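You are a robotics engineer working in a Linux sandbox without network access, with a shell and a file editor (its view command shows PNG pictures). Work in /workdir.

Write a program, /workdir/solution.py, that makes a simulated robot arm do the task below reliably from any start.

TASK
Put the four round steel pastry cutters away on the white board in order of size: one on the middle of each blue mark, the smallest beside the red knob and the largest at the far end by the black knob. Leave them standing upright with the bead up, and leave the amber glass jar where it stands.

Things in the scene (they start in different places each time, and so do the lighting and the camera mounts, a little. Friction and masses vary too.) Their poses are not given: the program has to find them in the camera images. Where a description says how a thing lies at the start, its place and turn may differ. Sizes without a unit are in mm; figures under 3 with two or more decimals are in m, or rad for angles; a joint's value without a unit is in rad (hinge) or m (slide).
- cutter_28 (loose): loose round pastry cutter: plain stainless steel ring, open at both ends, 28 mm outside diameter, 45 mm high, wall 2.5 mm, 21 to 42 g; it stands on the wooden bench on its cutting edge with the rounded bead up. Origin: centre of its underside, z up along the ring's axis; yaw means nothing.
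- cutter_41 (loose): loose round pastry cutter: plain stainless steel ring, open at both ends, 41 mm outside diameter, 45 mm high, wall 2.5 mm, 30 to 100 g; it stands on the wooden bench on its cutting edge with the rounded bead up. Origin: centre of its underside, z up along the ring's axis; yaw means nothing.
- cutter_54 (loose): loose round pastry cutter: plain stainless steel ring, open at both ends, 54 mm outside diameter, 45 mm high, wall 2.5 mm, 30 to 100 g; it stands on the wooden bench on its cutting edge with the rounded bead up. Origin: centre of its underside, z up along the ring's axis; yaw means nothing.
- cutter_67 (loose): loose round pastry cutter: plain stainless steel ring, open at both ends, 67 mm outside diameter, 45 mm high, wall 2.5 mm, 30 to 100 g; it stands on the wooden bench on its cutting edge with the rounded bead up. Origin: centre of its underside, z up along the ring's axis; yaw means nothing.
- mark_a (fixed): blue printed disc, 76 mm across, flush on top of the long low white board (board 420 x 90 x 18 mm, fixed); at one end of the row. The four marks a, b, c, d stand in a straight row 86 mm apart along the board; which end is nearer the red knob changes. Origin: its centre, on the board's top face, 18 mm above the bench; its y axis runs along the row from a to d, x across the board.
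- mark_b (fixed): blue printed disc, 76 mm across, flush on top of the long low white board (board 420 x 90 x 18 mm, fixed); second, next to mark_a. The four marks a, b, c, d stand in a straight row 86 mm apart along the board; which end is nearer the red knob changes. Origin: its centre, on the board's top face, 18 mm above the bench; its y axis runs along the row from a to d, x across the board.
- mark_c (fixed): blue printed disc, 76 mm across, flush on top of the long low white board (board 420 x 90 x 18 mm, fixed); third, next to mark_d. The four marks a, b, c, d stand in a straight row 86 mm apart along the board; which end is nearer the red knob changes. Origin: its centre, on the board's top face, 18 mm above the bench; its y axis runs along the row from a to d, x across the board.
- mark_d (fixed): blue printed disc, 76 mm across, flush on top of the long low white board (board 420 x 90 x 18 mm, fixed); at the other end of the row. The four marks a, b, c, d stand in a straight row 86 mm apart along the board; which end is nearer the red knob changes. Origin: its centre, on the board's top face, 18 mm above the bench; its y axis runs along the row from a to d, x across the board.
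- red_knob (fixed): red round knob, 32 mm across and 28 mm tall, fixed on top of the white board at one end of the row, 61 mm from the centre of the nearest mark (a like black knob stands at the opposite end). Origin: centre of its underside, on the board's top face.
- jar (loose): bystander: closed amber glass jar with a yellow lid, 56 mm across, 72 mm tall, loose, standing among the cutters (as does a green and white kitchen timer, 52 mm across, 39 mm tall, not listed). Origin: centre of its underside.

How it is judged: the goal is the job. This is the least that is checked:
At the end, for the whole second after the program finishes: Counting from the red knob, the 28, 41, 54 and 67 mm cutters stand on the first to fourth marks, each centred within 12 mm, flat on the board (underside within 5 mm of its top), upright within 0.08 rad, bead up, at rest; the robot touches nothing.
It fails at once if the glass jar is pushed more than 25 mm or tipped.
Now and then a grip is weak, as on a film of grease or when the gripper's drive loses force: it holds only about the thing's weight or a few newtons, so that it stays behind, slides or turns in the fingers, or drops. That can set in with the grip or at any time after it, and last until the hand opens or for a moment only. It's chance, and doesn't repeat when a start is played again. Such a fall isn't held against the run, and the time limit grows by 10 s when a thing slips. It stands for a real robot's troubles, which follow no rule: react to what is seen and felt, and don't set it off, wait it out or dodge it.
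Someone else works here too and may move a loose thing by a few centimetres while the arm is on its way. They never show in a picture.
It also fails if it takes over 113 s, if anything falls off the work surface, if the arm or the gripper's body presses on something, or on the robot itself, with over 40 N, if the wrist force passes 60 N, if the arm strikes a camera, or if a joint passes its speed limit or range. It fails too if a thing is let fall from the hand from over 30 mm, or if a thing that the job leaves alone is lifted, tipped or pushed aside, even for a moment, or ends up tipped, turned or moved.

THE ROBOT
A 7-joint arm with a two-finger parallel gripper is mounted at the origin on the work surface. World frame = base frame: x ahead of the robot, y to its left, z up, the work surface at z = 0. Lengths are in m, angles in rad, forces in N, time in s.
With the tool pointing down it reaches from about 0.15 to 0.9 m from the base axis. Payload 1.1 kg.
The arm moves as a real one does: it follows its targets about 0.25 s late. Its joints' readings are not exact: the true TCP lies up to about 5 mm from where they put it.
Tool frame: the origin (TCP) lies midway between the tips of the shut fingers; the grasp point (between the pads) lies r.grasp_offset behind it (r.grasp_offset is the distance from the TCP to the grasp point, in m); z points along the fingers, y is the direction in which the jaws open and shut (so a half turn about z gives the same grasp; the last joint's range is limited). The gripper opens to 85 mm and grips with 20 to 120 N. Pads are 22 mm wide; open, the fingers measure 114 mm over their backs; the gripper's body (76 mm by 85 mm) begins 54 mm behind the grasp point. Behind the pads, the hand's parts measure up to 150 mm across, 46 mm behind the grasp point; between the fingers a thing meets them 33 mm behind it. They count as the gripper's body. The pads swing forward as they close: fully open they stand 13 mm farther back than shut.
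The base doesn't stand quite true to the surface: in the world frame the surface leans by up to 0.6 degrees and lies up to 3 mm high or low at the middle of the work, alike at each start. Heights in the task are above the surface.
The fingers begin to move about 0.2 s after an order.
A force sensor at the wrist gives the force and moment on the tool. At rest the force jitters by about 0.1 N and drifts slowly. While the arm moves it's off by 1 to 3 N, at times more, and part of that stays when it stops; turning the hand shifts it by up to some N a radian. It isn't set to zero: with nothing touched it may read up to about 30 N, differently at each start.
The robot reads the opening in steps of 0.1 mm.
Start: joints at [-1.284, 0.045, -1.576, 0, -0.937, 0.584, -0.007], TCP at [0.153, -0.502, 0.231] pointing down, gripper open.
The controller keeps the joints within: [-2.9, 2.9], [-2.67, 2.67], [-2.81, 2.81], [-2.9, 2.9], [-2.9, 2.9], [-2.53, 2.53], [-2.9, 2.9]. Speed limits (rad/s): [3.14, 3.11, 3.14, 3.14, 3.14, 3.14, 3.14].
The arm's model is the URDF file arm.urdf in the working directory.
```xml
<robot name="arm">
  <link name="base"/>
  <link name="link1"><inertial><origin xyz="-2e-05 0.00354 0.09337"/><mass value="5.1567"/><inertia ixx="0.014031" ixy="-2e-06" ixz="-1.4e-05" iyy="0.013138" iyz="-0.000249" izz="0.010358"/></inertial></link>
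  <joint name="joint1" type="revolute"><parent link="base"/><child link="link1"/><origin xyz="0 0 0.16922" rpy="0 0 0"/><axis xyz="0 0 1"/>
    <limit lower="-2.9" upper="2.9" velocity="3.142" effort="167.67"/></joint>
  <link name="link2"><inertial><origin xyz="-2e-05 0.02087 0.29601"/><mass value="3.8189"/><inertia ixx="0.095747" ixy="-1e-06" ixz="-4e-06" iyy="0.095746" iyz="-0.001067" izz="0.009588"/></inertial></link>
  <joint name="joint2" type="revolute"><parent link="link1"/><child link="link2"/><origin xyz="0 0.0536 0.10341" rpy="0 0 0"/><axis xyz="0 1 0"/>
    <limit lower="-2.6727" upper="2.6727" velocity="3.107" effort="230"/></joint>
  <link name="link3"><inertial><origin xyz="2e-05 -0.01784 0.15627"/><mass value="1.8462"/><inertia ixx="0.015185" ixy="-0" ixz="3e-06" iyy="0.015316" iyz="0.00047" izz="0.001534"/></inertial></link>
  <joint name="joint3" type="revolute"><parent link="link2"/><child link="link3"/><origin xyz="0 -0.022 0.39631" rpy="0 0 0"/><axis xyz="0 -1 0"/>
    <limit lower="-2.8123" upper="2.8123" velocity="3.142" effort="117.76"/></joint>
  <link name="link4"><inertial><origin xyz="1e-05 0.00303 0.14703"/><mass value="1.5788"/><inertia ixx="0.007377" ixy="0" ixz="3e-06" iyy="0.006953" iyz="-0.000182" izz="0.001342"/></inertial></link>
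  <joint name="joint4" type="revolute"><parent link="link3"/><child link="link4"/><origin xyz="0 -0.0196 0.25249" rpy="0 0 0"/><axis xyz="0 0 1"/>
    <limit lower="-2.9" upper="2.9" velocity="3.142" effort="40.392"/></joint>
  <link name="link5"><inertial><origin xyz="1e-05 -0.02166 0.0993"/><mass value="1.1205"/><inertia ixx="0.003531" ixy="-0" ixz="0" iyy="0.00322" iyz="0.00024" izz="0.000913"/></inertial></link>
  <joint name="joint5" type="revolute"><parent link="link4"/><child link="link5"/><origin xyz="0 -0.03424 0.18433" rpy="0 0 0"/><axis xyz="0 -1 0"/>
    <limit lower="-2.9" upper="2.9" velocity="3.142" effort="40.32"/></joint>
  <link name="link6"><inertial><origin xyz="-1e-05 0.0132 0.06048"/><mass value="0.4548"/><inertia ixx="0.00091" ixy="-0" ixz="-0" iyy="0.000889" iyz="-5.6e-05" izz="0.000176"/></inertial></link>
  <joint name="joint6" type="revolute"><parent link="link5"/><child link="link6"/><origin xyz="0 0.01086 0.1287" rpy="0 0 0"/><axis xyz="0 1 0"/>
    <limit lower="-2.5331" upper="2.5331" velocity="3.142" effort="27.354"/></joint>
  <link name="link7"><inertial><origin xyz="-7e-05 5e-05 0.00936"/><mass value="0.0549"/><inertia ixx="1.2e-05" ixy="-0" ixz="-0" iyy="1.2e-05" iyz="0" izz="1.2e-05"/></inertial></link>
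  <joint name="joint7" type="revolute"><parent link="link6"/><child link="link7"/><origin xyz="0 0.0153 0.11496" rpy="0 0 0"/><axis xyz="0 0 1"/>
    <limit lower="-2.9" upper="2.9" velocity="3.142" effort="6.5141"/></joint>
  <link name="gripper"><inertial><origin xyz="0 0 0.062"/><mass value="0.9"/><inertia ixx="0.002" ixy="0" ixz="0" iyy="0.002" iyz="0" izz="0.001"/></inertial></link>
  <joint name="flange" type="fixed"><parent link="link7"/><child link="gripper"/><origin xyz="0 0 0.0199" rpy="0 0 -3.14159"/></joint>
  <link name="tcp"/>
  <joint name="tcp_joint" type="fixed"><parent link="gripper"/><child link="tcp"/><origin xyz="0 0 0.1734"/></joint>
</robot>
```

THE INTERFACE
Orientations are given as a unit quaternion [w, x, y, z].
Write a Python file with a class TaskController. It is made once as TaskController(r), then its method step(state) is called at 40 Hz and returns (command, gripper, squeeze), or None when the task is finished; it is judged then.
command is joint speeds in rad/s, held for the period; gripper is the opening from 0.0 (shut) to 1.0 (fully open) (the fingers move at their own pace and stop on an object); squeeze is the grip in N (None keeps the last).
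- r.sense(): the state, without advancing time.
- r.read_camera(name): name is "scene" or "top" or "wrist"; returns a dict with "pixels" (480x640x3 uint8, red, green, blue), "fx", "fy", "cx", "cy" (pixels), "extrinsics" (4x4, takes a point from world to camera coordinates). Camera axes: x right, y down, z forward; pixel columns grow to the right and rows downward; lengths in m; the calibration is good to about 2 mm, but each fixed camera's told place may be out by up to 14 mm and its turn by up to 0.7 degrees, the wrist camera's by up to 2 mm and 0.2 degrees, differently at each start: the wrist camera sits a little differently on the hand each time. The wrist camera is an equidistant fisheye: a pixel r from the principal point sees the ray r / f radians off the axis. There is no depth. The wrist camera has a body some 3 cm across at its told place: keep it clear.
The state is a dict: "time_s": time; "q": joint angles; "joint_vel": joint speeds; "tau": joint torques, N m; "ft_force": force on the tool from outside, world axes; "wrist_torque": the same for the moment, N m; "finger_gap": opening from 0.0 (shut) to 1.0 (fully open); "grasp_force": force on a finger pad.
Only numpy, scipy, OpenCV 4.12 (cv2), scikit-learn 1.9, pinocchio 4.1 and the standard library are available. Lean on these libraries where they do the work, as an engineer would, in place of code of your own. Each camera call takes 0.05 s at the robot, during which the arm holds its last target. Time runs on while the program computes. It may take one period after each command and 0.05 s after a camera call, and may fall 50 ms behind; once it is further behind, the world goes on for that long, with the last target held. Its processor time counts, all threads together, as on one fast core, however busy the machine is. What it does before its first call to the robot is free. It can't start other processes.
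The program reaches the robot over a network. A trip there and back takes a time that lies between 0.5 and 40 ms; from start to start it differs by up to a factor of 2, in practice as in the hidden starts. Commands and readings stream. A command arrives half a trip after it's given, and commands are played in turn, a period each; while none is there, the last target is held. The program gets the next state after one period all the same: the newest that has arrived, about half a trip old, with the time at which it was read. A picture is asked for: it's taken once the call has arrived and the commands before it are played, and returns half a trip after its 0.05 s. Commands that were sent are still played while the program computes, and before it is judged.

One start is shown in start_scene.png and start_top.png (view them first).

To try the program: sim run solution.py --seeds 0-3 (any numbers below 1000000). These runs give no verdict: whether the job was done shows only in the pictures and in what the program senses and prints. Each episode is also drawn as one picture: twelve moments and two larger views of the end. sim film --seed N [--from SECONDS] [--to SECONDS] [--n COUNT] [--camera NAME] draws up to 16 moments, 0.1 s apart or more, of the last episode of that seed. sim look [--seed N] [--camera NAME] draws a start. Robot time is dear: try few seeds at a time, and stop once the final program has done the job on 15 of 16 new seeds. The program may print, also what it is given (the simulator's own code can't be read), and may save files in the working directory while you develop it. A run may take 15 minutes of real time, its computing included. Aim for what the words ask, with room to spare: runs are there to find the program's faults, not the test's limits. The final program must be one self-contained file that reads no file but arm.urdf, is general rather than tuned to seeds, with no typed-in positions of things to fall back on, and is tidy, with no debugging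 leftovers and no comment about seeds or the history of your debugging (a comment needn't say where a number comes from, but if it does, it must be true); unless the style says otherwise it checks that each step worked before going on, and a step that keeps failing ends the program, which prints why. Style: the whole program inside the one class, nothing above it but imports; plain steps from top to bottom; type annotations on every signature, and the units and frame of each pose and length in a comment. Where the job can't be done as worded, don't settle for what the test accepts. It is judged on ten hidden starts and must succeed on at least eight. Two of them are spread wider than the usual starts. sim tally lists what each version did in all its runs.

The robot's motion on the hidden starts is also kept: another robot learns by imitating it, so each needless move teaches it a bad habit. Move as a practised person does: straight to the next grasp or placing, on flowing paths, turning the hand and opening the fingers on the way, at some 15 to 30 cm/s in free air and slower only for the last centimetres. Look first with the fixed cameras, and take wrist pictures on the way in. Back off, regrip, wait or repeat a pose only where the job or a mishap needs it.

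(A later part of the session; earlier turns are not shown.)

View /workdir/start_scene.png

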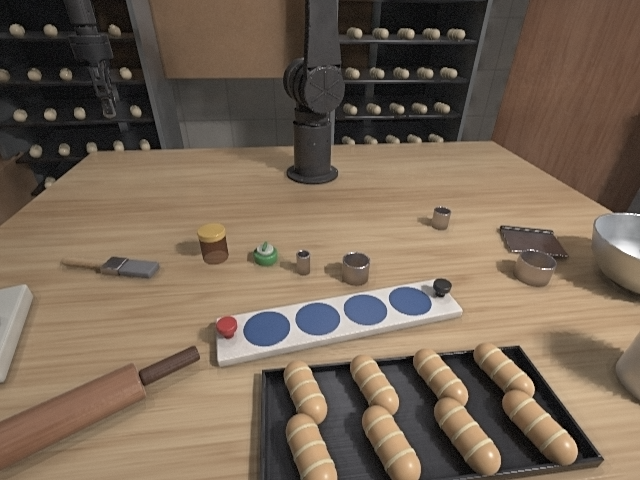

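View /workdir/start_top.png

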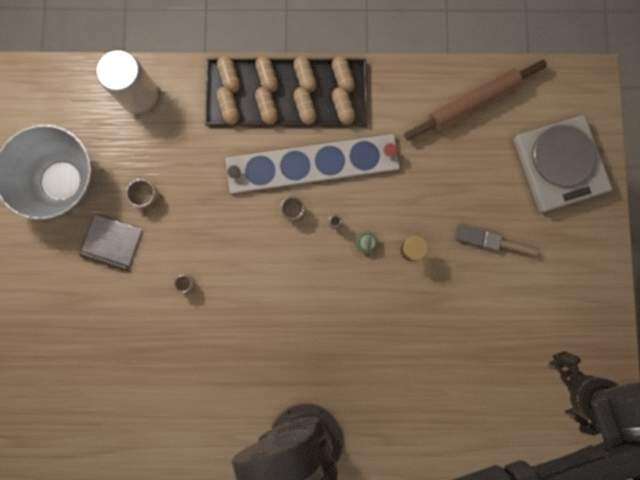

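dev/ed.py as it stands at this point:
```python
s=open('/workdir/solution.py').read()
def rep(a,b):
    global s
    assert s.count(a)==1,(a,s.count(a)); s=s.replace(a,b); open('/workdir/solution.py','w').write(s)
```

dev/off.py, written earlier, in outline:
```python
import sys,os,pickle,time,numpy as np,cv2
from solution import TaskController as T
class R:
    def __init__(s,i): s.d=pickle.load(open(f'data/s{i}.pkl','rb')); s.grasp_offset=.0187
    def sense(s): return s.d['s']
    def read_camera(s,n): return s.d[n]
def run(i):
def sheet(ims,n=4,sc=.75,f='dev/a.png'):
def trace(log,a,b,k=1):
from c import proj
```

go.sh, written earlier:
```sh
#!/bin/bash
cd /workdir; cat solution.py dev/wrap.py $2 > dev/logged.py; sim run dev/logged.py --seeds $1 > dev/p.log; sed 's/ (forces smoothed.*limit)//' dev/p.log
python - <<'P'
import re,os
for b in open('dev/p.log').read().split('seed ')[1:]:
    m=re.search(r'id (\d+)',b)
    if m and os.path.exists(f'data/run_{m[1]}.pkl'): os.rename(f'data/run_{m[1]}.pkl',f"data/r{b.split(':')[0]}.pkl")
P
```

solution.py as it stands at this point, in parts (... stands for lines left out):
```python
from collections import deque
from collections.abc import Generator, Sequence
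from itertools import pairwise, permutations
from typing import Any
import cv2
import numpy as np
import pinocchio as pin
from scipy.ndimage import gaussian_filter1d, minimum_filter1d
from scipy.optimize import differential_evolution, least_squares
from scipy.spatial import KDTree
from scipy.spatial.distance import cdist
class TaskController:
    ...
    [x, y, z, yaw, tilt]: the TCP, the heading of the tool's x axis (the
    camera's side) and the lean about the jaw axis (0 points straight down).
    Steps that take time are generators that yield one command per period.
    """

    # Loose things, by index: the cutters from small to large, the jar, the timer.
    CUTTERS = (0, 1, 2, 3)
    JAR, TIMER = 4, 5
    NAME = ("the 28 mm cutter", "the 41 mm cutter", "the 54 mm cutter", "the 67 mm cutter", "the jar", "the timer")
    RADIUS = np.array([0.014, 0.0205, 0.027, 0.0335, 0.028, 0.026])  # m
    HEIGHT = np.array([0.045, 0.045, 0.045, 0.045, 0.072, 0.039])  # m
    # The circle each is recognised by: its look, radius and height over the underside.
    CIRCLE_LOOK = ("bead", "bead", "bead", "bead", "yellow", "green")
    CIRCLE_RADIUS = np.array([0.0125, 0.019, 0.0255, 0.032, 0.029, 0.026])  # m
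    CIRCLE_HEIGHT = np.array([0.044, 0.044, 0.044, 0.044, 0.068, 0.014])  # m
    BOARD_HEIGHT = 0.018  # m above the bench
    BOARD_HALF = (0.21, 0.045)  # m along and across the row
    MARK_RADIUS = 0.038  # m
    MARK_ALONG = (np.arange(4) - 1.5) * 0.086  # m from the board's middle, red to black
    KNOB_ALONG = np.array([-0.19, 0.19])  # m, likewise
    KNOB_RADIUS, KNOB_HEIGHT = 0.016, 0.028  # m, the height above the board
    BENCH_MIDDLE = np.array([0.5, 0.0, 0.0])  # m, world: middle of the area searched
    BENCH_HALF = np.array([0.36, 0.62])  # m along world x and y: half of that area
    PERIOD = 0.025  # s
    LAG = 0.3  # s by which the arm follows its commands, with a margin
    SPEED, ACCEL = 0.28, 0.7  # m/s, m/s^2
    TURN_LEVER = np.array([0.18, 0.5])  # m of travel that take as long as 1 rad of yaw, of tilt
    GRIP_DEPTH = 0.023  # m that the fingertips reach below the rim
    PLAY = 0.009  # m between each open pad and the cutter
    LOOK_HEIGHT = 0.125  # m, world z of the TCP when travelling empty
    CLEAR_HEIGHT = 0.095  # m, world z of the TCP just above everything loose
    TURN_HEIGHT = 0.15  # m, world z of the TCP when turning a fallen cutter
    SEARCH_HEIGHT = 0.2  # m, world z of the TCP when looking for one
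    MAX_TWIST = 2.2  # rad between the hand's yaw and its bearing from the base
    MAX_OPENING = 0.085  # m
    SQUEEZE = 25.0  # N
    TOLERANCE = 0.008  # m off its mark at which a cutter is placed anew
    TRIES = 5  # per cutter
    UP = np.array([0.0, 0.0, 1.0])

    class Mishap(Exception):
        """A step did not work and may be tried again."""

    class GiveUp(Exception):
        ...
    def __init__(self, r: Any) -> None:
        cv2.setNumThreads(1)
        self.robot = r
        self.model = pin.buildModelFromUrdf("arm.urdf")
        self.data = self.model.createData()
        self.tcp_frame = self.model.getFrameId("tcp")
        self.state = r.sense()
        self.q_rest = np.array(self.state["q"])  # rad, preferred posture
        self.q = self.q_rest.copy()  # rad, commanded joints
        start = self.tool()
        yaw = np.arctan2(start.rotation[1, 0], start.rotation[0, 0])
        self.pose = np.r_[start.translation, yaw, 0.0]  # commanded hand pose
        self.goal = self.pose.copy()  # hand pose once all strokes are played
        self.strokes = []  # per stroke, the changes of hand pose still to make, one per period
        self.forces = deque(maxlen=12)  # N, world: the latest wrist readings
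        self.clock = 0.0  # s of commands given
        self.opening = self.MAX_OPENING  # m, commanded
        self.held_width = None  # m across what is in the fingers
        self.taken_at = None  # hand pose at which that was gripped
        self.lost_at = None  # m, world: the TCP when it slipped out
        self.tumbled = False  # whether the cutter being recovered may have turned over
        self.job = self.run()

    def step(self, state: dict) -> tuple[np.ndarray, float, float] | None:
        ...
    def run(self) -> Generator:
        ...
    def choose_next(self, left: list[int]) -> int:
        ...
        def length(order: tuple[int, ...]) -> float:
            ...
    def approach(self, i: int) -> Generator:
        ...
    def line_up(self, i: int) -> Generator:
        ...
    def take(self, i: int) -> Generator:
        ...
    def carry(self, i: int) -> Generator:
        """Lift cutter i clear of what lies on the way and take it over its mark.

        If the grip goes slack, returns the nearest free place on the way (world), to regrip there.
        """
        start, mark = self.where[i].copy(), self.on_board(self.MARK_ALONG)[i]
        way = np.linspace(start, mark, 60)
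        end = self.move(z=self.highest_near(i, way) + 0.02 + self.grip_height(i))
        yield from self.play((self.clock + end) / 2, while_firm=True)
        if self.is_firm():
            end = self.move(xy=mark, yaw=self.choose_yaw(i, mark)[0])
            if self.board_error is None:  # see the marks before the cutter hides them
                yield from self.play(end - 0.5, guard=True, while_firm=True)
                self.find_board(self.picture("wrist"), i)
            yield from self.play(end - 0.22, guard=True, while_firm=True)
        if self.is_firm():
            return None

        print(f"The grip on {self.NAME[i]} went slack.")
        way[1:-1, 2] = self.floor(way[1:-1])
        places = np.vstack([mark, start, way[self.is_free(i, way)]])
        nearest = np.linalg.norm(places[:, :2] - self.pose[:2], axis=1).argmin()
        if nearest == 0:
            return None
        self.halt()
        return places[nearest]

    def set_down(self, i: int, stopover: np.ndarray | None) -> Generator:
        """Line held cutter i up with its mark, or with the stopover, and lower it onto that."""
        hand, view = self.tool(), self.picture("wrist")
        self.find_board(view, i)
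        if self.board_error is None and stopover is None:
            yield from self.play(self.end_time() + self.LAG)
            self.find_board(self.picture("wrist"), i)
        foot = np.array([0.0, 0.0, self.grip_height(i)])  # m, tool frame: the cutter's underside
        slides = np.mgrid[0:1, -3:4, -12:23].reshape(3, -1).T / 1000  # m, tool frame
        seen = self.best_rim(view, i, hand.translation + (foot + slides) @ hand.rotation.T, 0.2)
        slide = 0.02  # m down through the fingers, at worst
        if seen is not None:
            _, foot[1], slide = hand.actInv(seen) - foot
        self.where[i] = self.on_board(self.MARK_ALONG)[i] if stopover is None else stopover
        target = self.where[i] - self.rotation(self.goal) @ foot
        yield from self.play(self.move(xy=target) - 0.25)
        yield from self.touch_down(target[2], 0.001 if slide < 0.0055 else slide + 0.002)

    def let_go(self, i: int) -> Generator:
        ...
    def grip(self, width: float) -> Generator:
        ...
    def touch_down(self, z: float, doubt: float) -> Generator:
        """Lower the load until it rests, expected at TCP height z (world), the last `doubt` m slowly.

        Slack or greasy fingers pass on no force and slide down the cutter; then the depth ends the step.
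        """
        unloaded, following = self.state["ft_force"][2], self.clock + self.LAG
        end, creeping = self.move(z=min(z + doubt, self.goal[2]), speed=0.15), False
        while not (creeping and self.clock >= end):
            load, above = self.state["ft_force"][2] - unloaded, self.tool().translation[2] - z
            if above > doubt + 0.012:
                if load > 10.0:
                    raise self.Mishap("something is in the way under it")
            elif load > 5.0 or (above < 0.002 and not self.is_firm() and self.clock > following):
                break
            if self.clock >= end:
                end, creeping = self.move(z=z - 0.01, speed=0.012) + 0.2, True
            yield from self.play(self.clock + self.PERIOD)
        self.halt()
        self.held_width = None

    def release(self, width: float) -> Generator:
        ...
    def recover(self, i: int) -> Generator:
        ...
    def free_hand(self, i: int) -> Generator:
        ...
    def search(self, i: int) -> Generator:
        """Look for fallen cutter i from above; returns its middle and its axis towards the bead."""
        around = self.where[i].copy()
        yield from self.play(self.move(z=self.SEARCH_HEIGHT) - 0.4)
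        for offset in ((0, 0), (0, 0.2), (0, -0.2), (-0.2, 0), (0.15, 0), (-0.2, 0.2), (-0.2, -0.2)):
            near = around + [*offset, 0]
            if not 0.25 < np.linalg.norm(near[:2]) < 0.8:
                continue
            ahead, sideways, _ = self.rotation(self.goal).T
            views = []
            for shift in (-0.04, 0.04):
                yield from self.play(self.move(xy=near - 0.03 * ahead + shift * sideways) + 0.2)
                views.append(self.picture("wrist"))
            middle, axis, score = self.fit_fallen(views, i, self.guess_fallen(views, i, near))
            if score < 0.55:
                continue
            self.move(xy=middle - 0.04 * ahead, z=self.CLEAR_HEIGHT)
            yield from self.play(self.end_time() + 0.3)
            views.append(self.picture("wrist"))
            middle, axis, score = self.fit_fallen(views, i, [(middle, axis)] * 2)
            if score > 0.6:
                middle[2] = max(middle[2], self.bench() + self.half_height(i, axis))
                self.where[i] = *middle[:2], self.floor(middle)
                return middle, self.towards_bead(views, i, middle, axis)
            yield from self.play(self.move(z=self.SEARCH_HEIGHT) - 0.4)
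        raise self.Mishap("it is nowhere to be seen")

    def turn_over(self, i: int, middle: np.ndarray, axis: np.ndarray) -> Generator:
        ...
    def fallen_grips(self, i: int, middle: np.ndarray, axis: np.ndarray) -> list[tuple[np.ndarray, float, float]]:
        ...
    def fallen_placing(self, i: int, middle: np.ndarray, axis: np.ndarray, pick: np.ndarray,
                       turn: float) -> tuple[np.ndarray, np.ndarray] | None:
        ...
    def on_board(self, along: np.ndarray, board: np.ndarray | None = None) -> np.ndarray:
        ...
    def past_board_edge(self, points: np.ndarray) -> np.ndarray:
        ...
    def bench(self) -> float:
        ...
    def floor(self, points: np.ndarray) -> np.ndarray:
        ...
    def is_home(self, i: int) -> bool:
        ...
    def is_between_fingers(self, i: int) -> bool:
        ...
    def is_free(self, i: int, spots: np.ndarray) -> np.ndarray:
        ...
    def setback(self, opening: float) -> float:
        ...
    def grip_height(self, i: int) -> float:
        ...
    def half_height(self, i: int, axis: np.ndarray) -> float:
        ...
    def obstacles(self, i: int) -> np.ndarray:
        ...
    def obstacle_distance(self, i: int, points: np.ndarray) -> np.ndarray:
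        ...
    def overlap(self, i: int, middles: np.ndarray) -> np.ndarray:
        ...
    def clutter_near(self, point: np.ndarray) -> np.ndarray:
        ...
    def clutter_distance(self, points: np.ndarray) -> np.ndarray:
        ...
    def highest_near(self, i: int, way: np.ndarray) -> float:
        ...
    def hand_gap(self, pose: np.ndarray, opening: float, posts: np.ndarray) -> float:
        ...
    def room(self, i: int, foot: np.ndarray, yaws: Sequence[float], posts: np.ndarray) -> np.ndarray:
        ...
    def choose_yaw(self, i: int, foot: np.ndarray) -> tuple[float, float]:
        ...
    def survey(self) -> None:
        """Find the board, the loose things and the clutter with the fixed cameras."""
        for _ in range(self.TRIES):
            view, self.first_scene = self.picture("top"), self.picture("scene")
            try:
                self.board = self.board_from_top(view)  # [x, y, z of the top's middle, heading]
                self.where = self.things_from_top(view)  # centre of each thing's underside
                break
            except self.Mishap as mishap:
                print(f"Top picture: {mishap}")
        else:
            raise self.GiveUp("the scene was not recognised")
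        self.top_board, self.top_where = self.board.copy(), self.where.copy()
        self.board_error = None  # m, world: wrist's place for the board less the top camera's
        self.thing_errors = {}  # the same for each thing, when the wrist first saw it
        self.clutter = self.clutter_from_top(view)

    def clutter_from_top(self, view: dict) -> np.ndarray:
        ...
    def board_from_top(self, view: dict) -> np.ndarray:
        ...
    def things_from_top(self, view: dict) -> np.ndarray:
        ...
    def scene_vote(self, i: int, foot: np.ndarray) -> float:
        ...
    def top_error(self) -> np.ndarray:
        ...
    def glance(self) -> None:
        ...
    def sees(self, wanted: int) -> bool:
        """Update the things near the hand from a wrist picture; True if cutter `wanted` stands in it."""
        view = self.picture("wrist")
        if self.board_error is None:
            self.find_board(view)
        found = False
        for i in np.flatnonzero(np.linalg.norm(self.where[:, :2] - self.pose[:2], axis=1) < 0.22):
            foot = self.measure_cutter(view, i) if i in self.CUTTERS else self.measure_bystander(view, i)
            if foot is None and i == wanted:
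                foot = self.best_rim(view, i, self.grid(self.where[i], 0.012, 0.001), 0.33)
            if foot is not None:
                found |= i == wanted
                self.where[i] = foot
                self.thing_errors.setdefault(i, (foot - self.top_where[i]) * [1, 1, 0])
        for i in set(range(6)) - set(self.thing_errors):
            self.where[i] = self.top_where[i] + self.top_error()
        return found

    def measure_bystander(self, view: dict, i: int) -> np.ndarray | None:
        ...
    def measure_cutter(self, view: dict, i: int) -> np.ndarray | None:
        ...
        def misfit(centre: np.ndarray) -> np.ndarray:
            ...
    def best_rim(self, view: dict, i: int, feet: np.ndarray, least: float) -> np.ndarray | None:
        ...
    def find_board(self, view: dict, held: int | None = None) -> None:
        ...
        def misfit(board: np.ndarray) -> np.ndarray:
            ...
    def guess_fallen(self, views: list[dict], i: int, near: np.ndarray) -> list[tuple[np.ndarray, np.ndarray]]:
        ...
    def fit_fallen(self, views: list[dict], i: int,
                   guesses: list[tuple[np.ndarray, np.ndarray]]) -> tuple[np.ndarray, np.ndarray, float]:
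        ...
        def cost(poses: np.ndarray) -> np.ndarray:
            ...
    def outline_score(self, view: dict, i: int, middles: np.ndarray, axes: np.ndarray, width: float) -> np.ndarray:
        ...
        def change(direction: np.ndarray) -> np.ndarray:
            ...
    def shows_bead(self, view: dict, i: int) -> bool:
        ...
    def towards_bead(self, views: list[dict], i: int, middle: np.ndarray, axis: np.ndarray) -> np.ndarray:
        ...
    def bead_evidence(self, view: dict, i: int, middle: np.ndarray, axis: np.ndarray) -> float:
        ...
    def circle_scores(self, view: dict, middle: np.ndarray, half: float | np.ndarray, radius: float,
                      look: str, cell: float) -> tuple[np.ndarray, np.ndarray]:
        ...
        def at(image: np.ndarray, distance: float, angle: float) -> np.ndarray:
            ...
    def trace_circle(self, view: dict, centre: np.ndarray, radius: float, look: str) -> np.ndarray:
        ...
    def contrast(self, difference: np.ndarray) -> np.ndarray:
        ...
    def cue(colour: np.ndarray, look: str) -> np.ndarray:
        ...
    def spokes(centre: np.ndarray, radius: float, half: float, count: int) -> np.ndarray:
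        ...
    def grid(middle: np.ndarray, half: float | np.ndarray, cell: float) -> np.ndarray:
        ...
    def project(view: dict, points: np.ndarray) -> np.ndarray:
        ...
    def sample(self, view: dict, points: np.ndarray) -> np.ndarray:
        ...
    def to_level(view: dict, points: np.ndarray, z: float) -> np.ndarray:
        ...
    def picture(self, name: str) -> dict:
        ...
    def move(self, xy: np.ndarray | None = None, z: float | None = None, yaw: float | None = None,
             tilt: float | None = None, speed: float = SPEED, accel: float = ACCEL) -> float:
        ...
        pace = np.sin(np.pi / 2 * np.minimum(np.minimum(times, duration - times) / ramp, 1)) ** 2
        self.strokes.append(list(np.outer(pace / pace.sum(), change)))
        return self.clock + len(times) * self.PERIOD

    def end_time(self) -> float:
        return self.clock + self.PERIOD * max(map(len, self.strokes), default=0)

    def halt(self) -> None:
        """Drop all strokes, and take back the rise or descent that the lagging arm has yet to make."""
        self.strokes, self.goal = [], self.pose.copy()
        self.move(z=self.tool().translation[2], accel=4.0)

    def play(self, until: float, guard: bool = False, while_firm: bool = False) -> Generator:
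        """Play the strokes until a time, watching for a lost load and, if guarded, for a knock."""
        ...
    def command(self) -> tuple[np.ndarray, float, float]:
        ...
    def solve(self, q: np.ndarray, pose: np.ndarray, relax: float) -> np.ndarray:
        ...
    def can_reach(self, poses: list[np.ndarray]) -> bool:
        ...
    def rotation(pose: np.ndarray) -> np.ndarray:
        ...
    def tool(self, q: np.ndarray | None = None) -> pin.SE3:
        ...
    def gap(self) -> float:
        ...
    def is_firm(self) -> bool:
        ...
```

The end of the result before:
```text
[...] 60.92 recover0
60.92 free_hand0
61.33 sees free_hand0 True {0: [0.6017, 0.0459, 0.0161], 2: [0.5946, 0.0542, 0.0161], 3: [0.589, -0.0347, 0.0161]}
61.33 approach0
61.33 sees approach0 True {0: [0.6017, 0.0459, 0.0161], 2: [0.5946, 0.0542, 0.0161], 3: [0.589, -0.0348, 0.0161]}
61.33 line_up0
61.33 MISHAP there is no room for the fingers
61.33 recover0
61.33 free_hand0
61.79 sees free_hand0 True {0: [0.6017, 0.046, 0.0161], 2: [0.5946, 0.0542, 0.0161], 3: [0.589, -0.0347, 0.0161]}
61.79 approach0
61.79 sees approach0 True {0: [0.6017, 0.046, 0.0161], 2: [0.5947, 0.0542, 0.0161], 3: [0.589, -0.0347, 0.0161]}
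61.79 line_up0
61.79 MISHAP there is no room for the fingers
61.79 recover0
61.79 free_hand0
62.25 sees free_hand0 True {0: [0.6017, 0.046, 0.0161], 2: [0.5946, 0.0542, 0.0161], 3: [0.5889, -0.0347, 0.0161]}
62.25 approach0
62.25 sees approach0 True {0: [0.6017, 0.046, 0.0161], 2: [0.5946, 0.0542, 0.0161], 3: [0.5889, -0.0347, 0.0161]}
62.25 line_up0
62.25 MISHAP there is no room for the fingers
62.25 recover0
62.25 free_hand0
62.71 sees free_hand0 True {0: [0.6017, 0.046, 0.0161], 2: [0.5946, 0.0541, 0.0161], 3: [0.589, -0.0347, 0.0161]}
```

```bash
cd /workdir/dev; python - <<'E'
from ed import rep
rep('''        end = self.move(z=self.highest_near(i, way) + 0.02 + self.grip_height(i))
''','''        height = self.highest_near(i, way) + 0.02 + self.grip_height(i)  # m, world z of the TCP
        end = self.move(z=height)
''')
rep('''        self.halt()
        return places[nearest]''','''        under_way = np.linalg.norm(self.pose[:2] - start[:2]) > 0.008
        self.halt(height if under_way else None)
        return places[nearest]''')
rep('''    def halt(self) -> None:
        """Drop all strokes, and take back the rise or descent that the lagging arm has yet to make."""''','''    def halt(self, z: float | None = None) -> None:
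        """Drop all strokes and settle at world height z, or else at that which the lagging arm has reached."""''')
rep("self.move(z=self.tool().translation[2], accel=4.0)","self.move(z=self.tool().translation[2] if z is None else z, accel=4.0)")
rep("    JAR, TIMER = 4, 5\n","    THINGS = (0, 1, 2, 3, 4, 5)\n    TIMER = 5\n")
rep("TRIES = 5  # per cutter","TRIES = 5  # at any one step")
rep("# [x, y, z of the top's middle, heading]","# world: middle of its top (m), heading (rad)")
rep("# centre of each thing's underside","# m, world: centre of each thing's underside")
rep("        self.pose = np.r_[start.translation, yaw, 0.0]  # commanded hand pose","        self.pose = np.r_[start.translation, yaw, 0.0]  # m and rad, world: commanded hand pose")
rep("# hand pose once all","# m and rad, world: hand pose once all")
rep("# hand pose at which","# m and rad, world: hand pose at which")
rep("target = self.where[i] - self.rotation(self.goal) @ foot","target = self.where[i] - self.rotation(self.goal) @ foot  # m, world: the TCP when it stands")
rep('''        around = self.where[i].copy()
''','''        around = self.where[i].copy()  # m, world: where it fell; the search widens from there
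''')
E
cd ..; sed -i 's/in range(6)/in self.THINGS/; s/set(range(6))/set(self.THINGS)/' solution.py; awk 'length>120{print FILENAME": "FNR}' solution.py; sed -n '425,$p' solution.py | head -290
```

```bash
cd /workdir; sim run solution.py --seeds 100-107 | sed 's/ (forces smoothed.*limit)//'
```

```text
solution.py: 785

    def on_board(self, along: np.ndarray, board: np.ndarray | None = None) -> np.ndarray:
        """World points on the board's top, `along` m from its middle."""
        board = self.board if board is None else board
        return board[:3] + np.outer(along, [np.cos(board[3]), np.sin(board[3]), 0.0])

    def past_board_edge(self, points: np.ndarray) -> np.ndarray:
        """How far world points lie outside the board's outline, m; negative inside."""
        local = (points[..., :2] - self.board[:2]) @ [1, 1j] * np.exp(-1j * self.board[3])
        return np.maximum(abs(local.real) - self.BOARD_HALF[0], abs(local.imag) - self.BOARD_HALF[1])

    def bench(self) -> float:
        """World z of the bench."""
        return self.board[2] - self.BOARD_HEIGHT

    def floor(self, points: np.ndarray) -> np.ndarray:
        """World z of the board or bench under world points."""
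        return self.bench() + self.BOARD_HEIGHT * (self.past_board_edge(points) < 0)

    def is_home(self, i: int) -> bool:
        offset = self.where[i] - self.on_board(self.MARK_ALONG)[i]
        return np.linalg.norm(offset[:2]) < self.TOLERANCE

    def is_between_fingers(self, i: int) -> bool:
        offset = self.goal[:3] - self.where[i]
        return bool(np.linalg.norm(offset[:2]) < 0.006 and offset[2] < self.HEIGHT[i])

    def is_free(self, i: int, spots: np.ndarray) -> np.ndarray:
        """Which world points on the bench have room for cutter i and the fingers."""
        needed = self.RADIUS[i] + 0.03
        return (self.clutter_distance(spots) > needed) & (self.obstacle_distance(i, spots) > needed + 0.02)

    def setback(self, opening: float) -> float:
        """How far the fingertips stand behind the TCP at an opening, m."""
        return 0.013 * (opening / self.MAX_OPENING) ** 3

    def grip_height(self, i: int) -> float:
        """Height of the TCP over the underside of upright cutter i when gripping it, m."""
        return self.HEIGHT[i] - self.GRIP_DEPTH - self.setback(2 * self.RADIUS[i])

    def half_height(self, i: int, axis: np.ndarray) -> float:
        """How far cutter i's middle is above its lowest point, m."""
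        return self.RADIUS[i] * np.hypot(axis[0], axis[1]) + self.HEIGHT[i] / 2 * abs(axis[2])

    def obstacles(self, i: int) -> np.ndarray:
        """Posts [x, y, z of the top, radius] (m, world) for all loose things but i, and the knobs."""
        things = np.c_[self.where + np.outer(self.HEIGHT, self.UP), self.RADIUS]
        knobs = self.on_board(self.KNOB_ALONG) + self.KNOB_HEIGHT * self.UP
        return np.vstack([np.delete(things, i, axis=0), np.c_[knobs, [self.KNOB_RADIUS] * 2]])

    def obstacle_distance(self, i: int, points: np.ndarray) -> np.ndarray:
        """Level distance from world points to the nearest obstacle, m."""
        posts = self.obstacles(i)
        return (cdist(points[:, :2], posts[:, :2]) - posts[:, 3]).min(axis=1)

    def overlap(self, i: int, middles: np.ndarray) -> np.ndarray:
        """How far cutter i, in whatever attitude at these middles (world), must cut into an obstacle, m."""
        return np.maximum(min(self.RADIUS[i], self.HEIGHT[i] / 2) - 0.003 - self.obstacle_distance(i, middles), 0)

    def clutter_near(self, point: np.ndarray) -> np.ndarray:
        """Posts for the clutter, whose height is not seen: as the board's close by, taller farther off."""
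        xy = (self.clutter + self.top_error())[:, :2]
        distance = np.linalg.norm(xy - point[:2], axis=1)
        return np.c_[xy, self.board[2] + 0.035 * (distance > 0.1), np.zeros(len(xy))][distance < 0.2][::3]

    def clutter_distance(self, points: np.ndarray) -> np.ndarray:
        """Level distance from world points to the nearest clutter, board included, m."""
        return KDTree((self.clutter + self.top_error())[:, :2]).query(points[:, :2])[0]

    def highest_near(self, i: int, way: np.ndarray) -> float:
        """World z of the highest top near the way of cutter i; things on the bench may have been moved."""
        posts = self.obstacles(i)
        gaps = cdist(posts[:, :2], way[:, :2]).min(axis=1) - posts[:, 3] - self.RADIUS[i]
        near = gaps < np.where(self.past_board_edge(posts) < 0, 0.02, 0.065)
        return posts[near, 2].max(initial=self.board[2])

    def hand_gap(self, pose: np.ndarray, opening: float, posts: np.ndarray) -> float:
        """The least distance from the hand at a pose to the posts, or from its body to the bench, m."""
        half, tips = opening / 2, -self.setback(opening)
        # Balls [x, y, z, radius] (m, tool frame): a finger's pad and links; body, wrist and camera.
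        finger = np.array([(x, half + 0.008, tips - back, 0.008) for x in (-0.005, 0.005) for back in (0.007, 0.022)]
                          + [(0, half + 0.01, tips - 0.048, 0.017), (0, half / 2 + 0.034, -0.07, 0.02)])
        balls = np.vstack([finger, finger * [1, -1, 1, 1],
                           (0, 0, -0.115, 0.05), (0, 0, -0.2, 0.05), (0.082, 0.009, -0.142, 0.025)])
        centres = pose[:3] + balls[:, :3] @ self.rotation(pose).T
        beside = np.maximum(cdist(centres[:, :2], posts[:, :2]) - posts[:, 3], 0)
        above = np.maximum(centres[:, 2:] - posts[:, 2], 0)
        over_bench = (centres[-3:, 2] - balls[-3:, 3]).min() - self.bench()
        return (np.sqrt(beside ** 2 + above ** 2) - balls[:, 3:]).min(initial=over_bench)

    def room(self, i: int, foot: np.ndarray, yaws: Sequence[float], posts: np.ndarray) -> np.ndarray:
        """Per yaw, the gap (m) from the posts to the hand open around upright cutter i at `foot`."""
        x, y, z = foot + self.grip_height(i) * self.UP
        posts = posts[np.hypot(posts[:, 0] - x, posts[:, 1] - y) - posts[:, 3] < 0.1]
        opening = 2 * (self.RADIUS[i] + self.PLAY)
        return np.array([self.hand_gap(np.array([x, y, z, yaw, 0.0]), opening, posts) for yaw in yaws])

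    def choose_yaw(self, i: int, foot: np.ndarray) -> tuple[float, float]:
        """The yaw that leaves room around cutter i at `foot` for the least turn, and that room."""
        bearing = np.arctan2(foot[1], foot[0])
        yaws = self.goal[3] + np.radians(np.arange(-180, 181, 7.5))
        yaws = yaws[abs(yaws - bearing) < self.MAX_TWIST]
        room = self.room(i, foot, yaws, self.obstacles(i))
        clutter_room = self.room(i, foot, yaws, self.clutter_near(foot))
        cost = (200 * np.maximum(0.018 - room, 0) + 150 * np.maximum(0.012 - clutter_room, 0)
                + 0.5 * abs(yaws - self.goal[3]) + 0.2 * abs(yaws - bearing))
        return yaws[cost.argmin()], room[cost.argmin()]

    # ------------------------------------------------------------------- vision

    def survey(self) -> None:
        """Find the board, the loose things and the clutter with the fixed cameras."""
        for _ in range(self.TRIES):
            view, self.first_scene = self.picture("top"), self.picture("scene")
            try:
                self.board = self.board_from_top(view)  # world: middle of its top (m), heading (rad)
                self.where = self.things_from_top(view)  # m, world: centre of each thing's underside
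                break
            except self.Mishap as mishap:
                print(f"Top picture: {mishap}")
        else:
            raise self.GiveUp("the scene was not recognised")
        self.top_board, self.top_where = self.board.copy(), self.where.copy()
        self.board_error = None  # m, world: wrist's place for the board less the top camera's
        self.thing_errors = {}  # the same for each thing, when the wrist first saw it
        self.clutter = self.clutter_from_top(view)

    def clutter_from_top(self, view: dict) -> np.ndarray:
        """Points (top camera's world) covered by the board or by anything else greyer or darker than wood."""
        points = self.grid(self.BENCH_MIDDLE + 0.01 * self.UP, self.BENCH_HALF + 0.06, 0.004)
        colour = self.sample(view, points) - view["wood"]
        odd = self.cue(colour, "blue") + 0.4 * np.maximum(-colour[..., 0] - 0.5, 0) > 0.22
        flat = points.reshape(-1, 3)
        known = ((cdist(flat[:, :2], self.where[:, :2]) - self.RADIUS).min(axis=1) < 0.012).reshape(odd.shape)
        outside = self.past_board_edge(points)
        mask = cv2.morphologyEx(np.uint8(odd & ~known & (outside > 0.006)), cv2.MORPH_OPEN, np.ones((3, 3)))
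        mask = cv2.morphologyEx(mask, cv2.MORPH_CLOSE, np.ones((19, 19)))
        return points[((mask > 0) & ~known) | (outside < 0)]

    def board_from_top(self, view: dict) -> np.ndarray:
        """Four blue discs in a row; the heading runs from the red knob to the black."""
        points, score = self.circle_scores(view, self.BENCH_MIDDLE + self.BOARD_HEIGHT * self.UP,
                                           self.BENCH_HALF, self.MARK_RADIUS, "blue", 0.002)
        marks = []
        for _ in range(4):
            marks.append(points[score.argmax()])
            score[np.linalg.norm(points - marks[-1], axis=1) < 0.06] = -1.0
        dx, dy, x, y = cv2.fitLine(np.float32(marks)[:, :2], cv2.DIST_L2, 0, 0.001, 0.001).ravel()
        board = np.array([x, y, self.BOARD_HEIGHT, np.arctan2(dy, dx)])
        misfit = np.linalg.norm(self.on_board(self.MARK_ALONG, board)[:, None] - marks, axis=2)
        if misfit.min(axis=1).max() > 0.01:
            raise self.Mishap("no row of four marks")
        knobs = self.on_board(self.KNOB_ALONG, board) + self.KNOB_HEIGHT * self.UP
        red = [self.cue(self.sample(view, self.grid(k, 0.008, 0.002)), "red").mean() for k in knobs]
        if not abs(red[0] - red[1]) > 0.1:
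            raise self.Mishap("no red knob")
        board[3] += np.pi * (red[1] > red[0])
        return board

    def things_from_top(self, view: dict) -> np.ndarray:
        """The clearest thing is taken first, and its place is barred to the others."""
        maps = {i: self.circle_scores(view, self.BENCH_MIDDLE + self.CIRCLE_HEIGHT[i] * self.UP, self.BENCH_HALF,
                                      self.CIRCLE_RADIUS[i], self.CIRCLE_LOOK[i], 0.0015) for i in self.THINGS}
        x, y, _ = np.ascontiguousarray(maps[0][0].T, dtype=np.float32)
        free = np.ones(len(x), bool)
        for spot in self.on_board(np.r_[self.KNOB_ALONG, self.MARK_ALONG]):
            free &= (x - spot[0]) ** 2 + (y - spot[1]) ** 2 > self.MARK_RADIUS ** 2
        where = np.zeros((6, 3))
        while maps:
            i = max(maps, key=lambda k: (maps[k][1] * free).max())
            score = maps.pop(i)[1] * free
            least, rivals = max(score.max() - 0.2, 0.2), []
            while score.max() > least and len(rivals) < 10:
                best = score.argmax()
                rivals.append((score[best], np.array([x[best], y[best], 0.0])))
                score[(x - x[best]) ** 2 + (y - y[best]) ** 2 < 0.04 ** 2] = 0.0
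            if not rivals:
                raise self.Mishap(f"{self.NAME[i]} is not seen")
            if len(rivals) > 1:
                rivals = [(value + self.scene_vote(i, foot), foot) for value, foot in rivals]
            where[i] = max(rivals, key=lambda rival: rival[0])[1]
            free &= (x - where[i, 0]) ** 2 + (y - where[i, 1]) ** 2 > (self.RADIUS[i] + 0.014) ** 2
        return where

    def scene_vote(self, i: int, foot: np.ndarray) -> float:
        """How well the scene picture shows thing i standing near `foot` (top camera's world)."""
        if i in self.CUTTERS:
            middles = self.grid(foot + self.HEIGHT[i] / 2 * self.UP, 0.045, 0.003).reshape(-1, 3)
            return self.outline_score(self.first_scene, i, middles, self.UP[None], 0.0025).max()
        return self.circle_scores(self.first_scene, foot + self.CIRCLE_HEIGHT[i] * self.UP, 0.045,
                                  self.CIRCLE_RADIUS[i], self.CIRCLE_LOOK[i], 0.002)[1].max()

    def top_error(self) -> np.ndarray:
        """What to add to a point from the top camera to match the wrist camera (m, world)."""
        if self.board_error is not None:
            return self.board_error
        return np.median([np.zeros(3), *self.thing_errors.values()], axis=0)

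    def glance(self) -> None:
        """Notice in a top picture whether anything away from the hand has been moved."""
        view = self.picture("top")
        for i in self.THINGS:
            if np.linalg.norm(self.where[i, :2] - self.pose[:2]) > 0.06:
                expected = self.where[i] - self.top_error() + self.CIRCLE_HEIGHT[i] * self.UP
                points, score = self.circle_scores(view, expected, 0.06, self.CIRCLE_RADIUS[i],
                                                   self.CIRCLE_LOOK[i], 0.0015)
                unmoved = score[np.linalg.norm(points - expected, axis=1) < 0.014].max()
                if score.max() > max(0.45 if i == self.TIMER else 0.65, unmoved + 0.2):
                    self.where[i] += points[score.argmax()] - expected
                    self.top_where[i, :2] = points[score.argmax(), :2]

    def sees(self, wanted: int) -> bool:
        """Update the things near the hand from a wrist picture; True if cutter `wanted` stands in it."""
        view = self.picture("wrist")
        if self.board_error is None:
            self.find_board(view)
        found = False
        for i in np.flatnonzero(np.linalg.norm(self.where[:, :2] - self.pose[:2], axis=1) < 0.22):
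            foot = self.measure_cutter(view, i) if i in self.CUTTERS else self.measure_bystander(view, i)
            if foot is None and i == wanted:
                foot = self.best_rim(view, i, self.grid(self.where[i], 0.012, 0.001), 0.33)
            if foot is not None:
                found |= i == wanted
                self.where[i] = foot
                self.thing_errors.setdefault(i, (foot - self.top_where[i]) * [1, 1, 0])
        for i in set(self.THINGS) - set(self.thing_errors):
            self.where[i] = self.top_where[i] + self.top_error()
        return found

    def measure_bystander(self, view: dict, i: int) -> np.ndarray | None:
        """The underside (world) of the jar or the timer, from its coloured disc."""
        rise = self.CIRCLE_HEIGHT[i] * self.UP
        points, score = self.circle_scores(view, self.where[i] + rise, 0.08, self.CIRCLE_RADIUS[i],
                                           self.CIRCLE_LOOK[i], 0.002)
        return points[score.argmax()] - rise if score.max() > 0.55 else None

    def measure_cutter(self, view: dict, i: int) -> np.ndarray | None:
        """The underside (world) of standing cutter i, from the place and size of its bright bead."""
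        radius, rise = self.CIRCLE_RADIUS[i], self.CIRCLE_HEIGHT[i] * self.UP
        points, score = self.circle_scores(view, self.where[i] + rise, 0.08, radius, "bead", 0.0012)
        if score.max() < 0.3:
            return None
        guess = points[score.argmax()]
        rim = self.trace_circle(view, guess, radius, "bead")
        if len(rim) < 30:
            return None

        def misfit(centre: np.ndarray) -> np.ndarray:
            return np.linalg.norm(self.to_level(view, rim, centre[2]) - centre, axis=1) - radius

        fit = least_squares(misfit, guess, loss="cauchy", f_scale=0.0004, x_scale=0.001, max_nfev=15)
        if (abs(fit.fun) < 0.0006).sum() < 40 or abs(fit.x[2] - guess[2]) > 0.025:
            return None
        floor = self.floor(fit.x)
        leeway = 0.002 if self.past_board_edge(fit.x) < 0 else 0.008
        z = np.clip(fit.x[2] - rise[2], floor - leeway, floor + leeway)
        return self.to_level(view, fit.x, z + rise[2]) - rise

    def best_rim(self, view: dict, i: int, feet: np.ndarray, least: float) -> np.ndarray | None:
        """Of these undersides (world) for upright cutter i, the one that best shows a rim, even a dull one."""
        feet = feet.reshape(-1, 1, 3)
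        spokes = self.spokes(self.CIRCLE_HEIGHT[i] * self.UP, self.CIRCLE_RADIUS[i], 0.0026, 60)
        inside, inner, outer, outside = (self.sample(view, feet + spokes[:, k]) for k in (0, 10, 16, 26))
        edges = np.minimum(self.contrast(inner - inside), self.contrast(outer - outside))
        uneven = self.contrast(inner - np.roll(inner, 1, axis=1))
        score = np.nan_to_num(np.tanh((edges - uneven) / 0.25)).mean(axis=1)
        return feet[score.argmax(), 0] if score.max() > least else None

    def find_board(self, view: dict, held: int | None = None) -> None:
        """Refine the board's pose from the edges of the marks in a wrist picture."""
        view = dict(view, log=view["log"].copy())
        for i in self.CUTTERS:  # a cutter's outline could pass for a mark's
            foot = self.tool().translation - self.grip_height(i) * self.UP if i == held else self.where[i]
            if i == held or self.past_board_edge(foot) < 0:
                ends = [self.spokes(foot + z * self.UP, self.RADIUS[i] + 0.003, 0, 24) for z in (0, self.HEIGHT[i])]
                outline = cv2.convexHull(np.int32(self.project(view, np.vstack(ends))))
                cv2.fillConvexPoly(view["log"], outline, (np.nan,) * 3)

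        known = self.board_error is not None
        start, reach = self.board.copy(), 0.01 if known else 0.036
        marks = self.on_board(self.MARK_ALONG)
        maps = [self.circle_scores(view, mark, reach, self.MARK_RADIUS, "blue", 0.002) for mark in marks]
        start[:3] += maps[0][0][sum(score for _, score in maps).argmax()] - marks[0]
        edges = [self.trace_circle(view, mark, self.MARK_RADIUS, "blue")
                 for mark in self.on_board(self.MARK_ALONG, start)]
        along, edge = np.repeat(self.MARK_ALONG, [len(e) for e in edges]), np.vstack(edges)
        if len(edge) < 32:
            return

        def misfit(board: np.ndarray) -> np.ndarray:
```

```text
seed 100: ran (26.23 s, 0.32 s of it while the program computed)
  peaks: {'wrist_N': 19.33, 'joint_speed': 0.2}
  printed:
    All four cutters stand on their marks.
seed 101: ran (25.86 s, 0.31 s of it while the program computed)
  peaks: {'wrist_N': 23.61, 'joint_speed': 0.19}
  printed:
    All four cutters stand on their marks.
seed 102: ran (25.91 s, 0.33 s of it while the program computed)
  peaks: {'wrist_N': 25.48, 'joint_speed': 0.36}; upsets: ['cutter_28 was moved 26 mm at 3.0 s']
  printed:
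    All four cutters stand on their marks.
seed 103: ran (35.67 s, 2.71 s of it while the program computed)
  peaks: {'wrist_N': 31.42, 'joint_speed': 0.2}; upsets: ['cutter_28 was moved 18 mm at 12.6 s']
  printed:
    Mishap with the 67 mm cutter: it is not where it was seen
    The grip on the 54 mm cutter went slack.
    All four cutters stand on their marks.
seed 104: ran (28.87 s, 0.29 s of it while the program computed)
  peaks: {'wrist_N': 52.57, 'joint_speed': 0.3}
  printed:
    The grip on the 67 mm cutter went slack.
    Mishap with the 67 mm cutter: the hand met something
    All four cutters stand on their marks.
seed 105: ran (30.12 s, 0.27 s of it while the program computed)
  peaks: {'wrist_N': 21.91, 'joint_speed': 0.21}; upsets: ['cutter_28 was moved 29 mm at 2.7 s']
  printed:
    The grip on the 54 mm cutter went slack.
    All four cutters stand on their marks.
seed 106: ran (26.7 s, 0.23 s of it while the program computed)
  peaks: {'wrist_N': 20.48, 'joint_speed': 0.16}
  printed:
    All four cutters stand on their marks.
seed 107: ran (26.27 s, 0.21 s of it while the program computed)
  peaks: {'wrist_N': 19.75, 'joint_speed': 0.22}
  printed:
    All four cutters stand on their marks.
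seed 100 drawn, picture: /workdir/pics/film_106_100.png
seed 101 drawn, picture: /workdir/pics/film_106_101.png
seed 102 drawn, picture: /workdir/pics/film_106_102.png
seed 103 drawn, picture: /workdir/pics/film_106_103.png
seed 104 drawn, picture: /workdir/pics/film_106_104.png
seed 105 drawn, picture: /workdir/pics/film_106_105.png
seed 106 drawn, picture: /workdir/pics/film_106_106.png
seed 107 drawn, picture: /workdir/pics/film_106_107.png
8 run
```

```bash
cd /workdir; sim film --seed 104 --from 1 --to 28.5 --n 16 --camera wrist; cp pics/$(ls -t pics | head -1) dev/b.png; cd dev; ./go.sh 103 | grep -v drawn; python - <<'E'
from off import *
log,pics,ev=run(103); t=[float(e.split()[0]) for e in ev if 'MISHAP' in e or e.endswith('line_up3')][0]; print('\n'.join(e[:160] for e in ev if t-3<float(e.split()[0])<t+9)); P=[p for p in pics if p['name']=='wrist' and t-1.5<p['t']<t+2]; print(P[0]['where']); sheet([pics[0]['pixels']]+[p['pixels'] for p in P],3,.9)
E
```

View /workdir/dev/b.png

View /workdir/dev/a.png

```text
picture: /workdir/pics/part_4_104.png
seed 103: ran (34.64 s, 3.16 s of it while the program computed)
  peaks: {'wrist_N': 29.17, 'joint_speed': 0.2}; upsets: ['cutter_28 was moved 18 mm at 12.7 s']
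  printed:
    id 617811
      t=19.3 approach3
    Mishap with the 67 mm cutter: it is not where it was seen
       fit [ 0.5216 -0.2471  0.0358] [0.0431 0.0792 0.9959] 0.875861622322622
       fit [ 0.5241 -0.245   0.0361] [-0.1196 -0.0142  0.9927] 0.8523219623659468
    All four cutters stand on their marks.
    off mm [0.5 5.  1.8 2.4]
1 run
0.00 approach3
1.87 board [ 0.5195 -0.1185  0.0166 -1.5426] True
1.87 sees approach3 True {3: [0.3708, -0.2472, 0.0002], 4: [0.424, -0.3505, 0.0]}
1.87 line_up3
2.44 sees line_up3 True {1: [0.4141, -0.1581, -0.0011], 3: [0.3706, -0.2463, -0.0]}
2.44 take3
3.49 carry3
4.62 set_down3
4.62 board [ 0.5189 -0.1169  0.0172 -1.5454] True
4.62 touch_down
5.64 let_go3
6.28 sees let_go3 True {3: [0.5236, -0.2451, 0.0189]}
6.28 approach1
7.03 sees approach1 True {1: [0.4134, -0.1556, -0.0026], 3: [0.523, -0.246, 0.0192]}
7.03 line_up1
7.58 sees line_up1 True {1: [0.4132, -0.1578, 0.0004], 3: [0.5025, -0.175, 0.0152]}
7.58 take1
8.61 carry1
9.63 set_down1
9.63 board [ 0.5173 -0.1169  0.0168 -1.5467] True
9.63 touch_down
10.73 let_go1
[[ 0.3305  0.3495  0.    ]
 [ 0.4205 -0.135   0.    ]
 [ 0.425   0.1785  0.    ]
 [ 0.3785 -0.2235  0.    ]
 [ 0.434  -0.3225  0.    ]
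 [ 0.587   0.1815  0.    ]]
```

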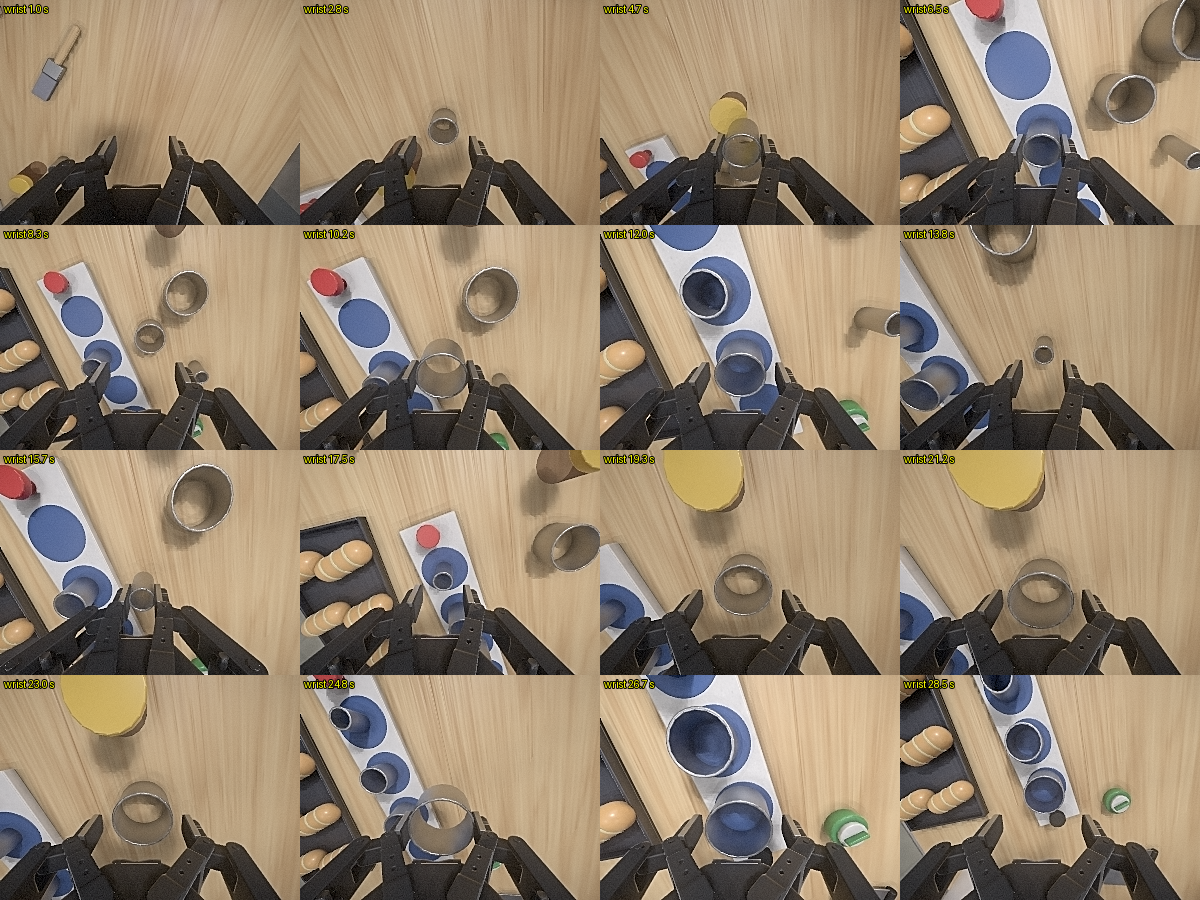

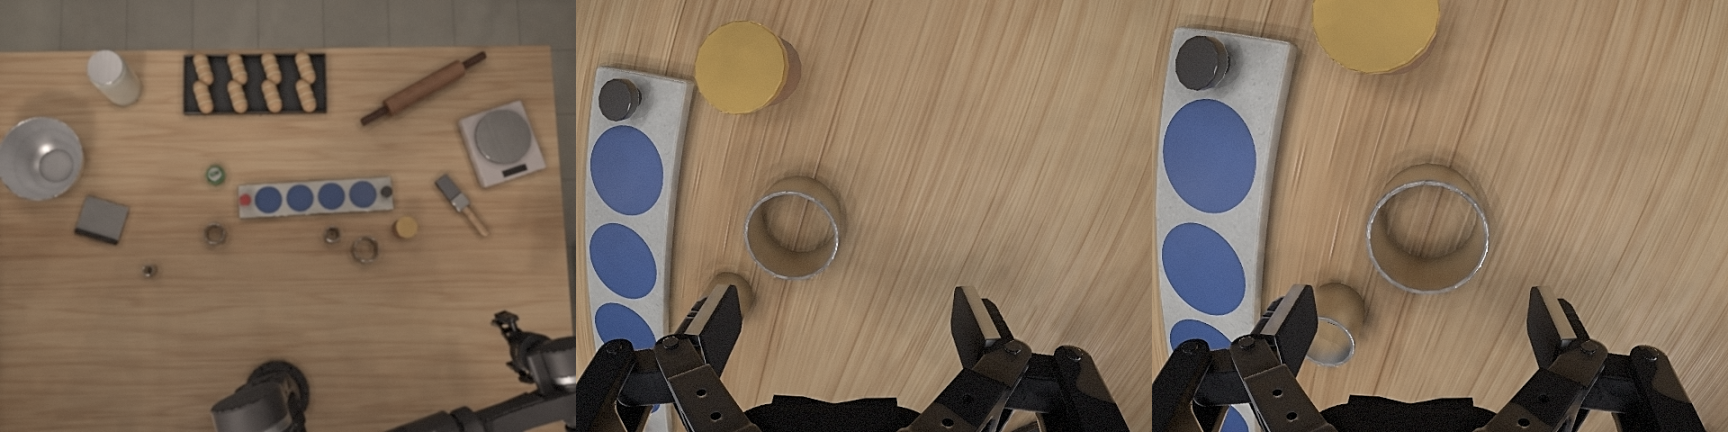

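```bash
cd /workdir; sim film --seed 104 --from 19.8 --to 21.7 --n 16 --camera wrist; cp pics/$(ls -t pics | head -1) dev/b.png
```

View /workdir/dev/b.png

```text
picture: /workdir/pics/part_5_104.png
```

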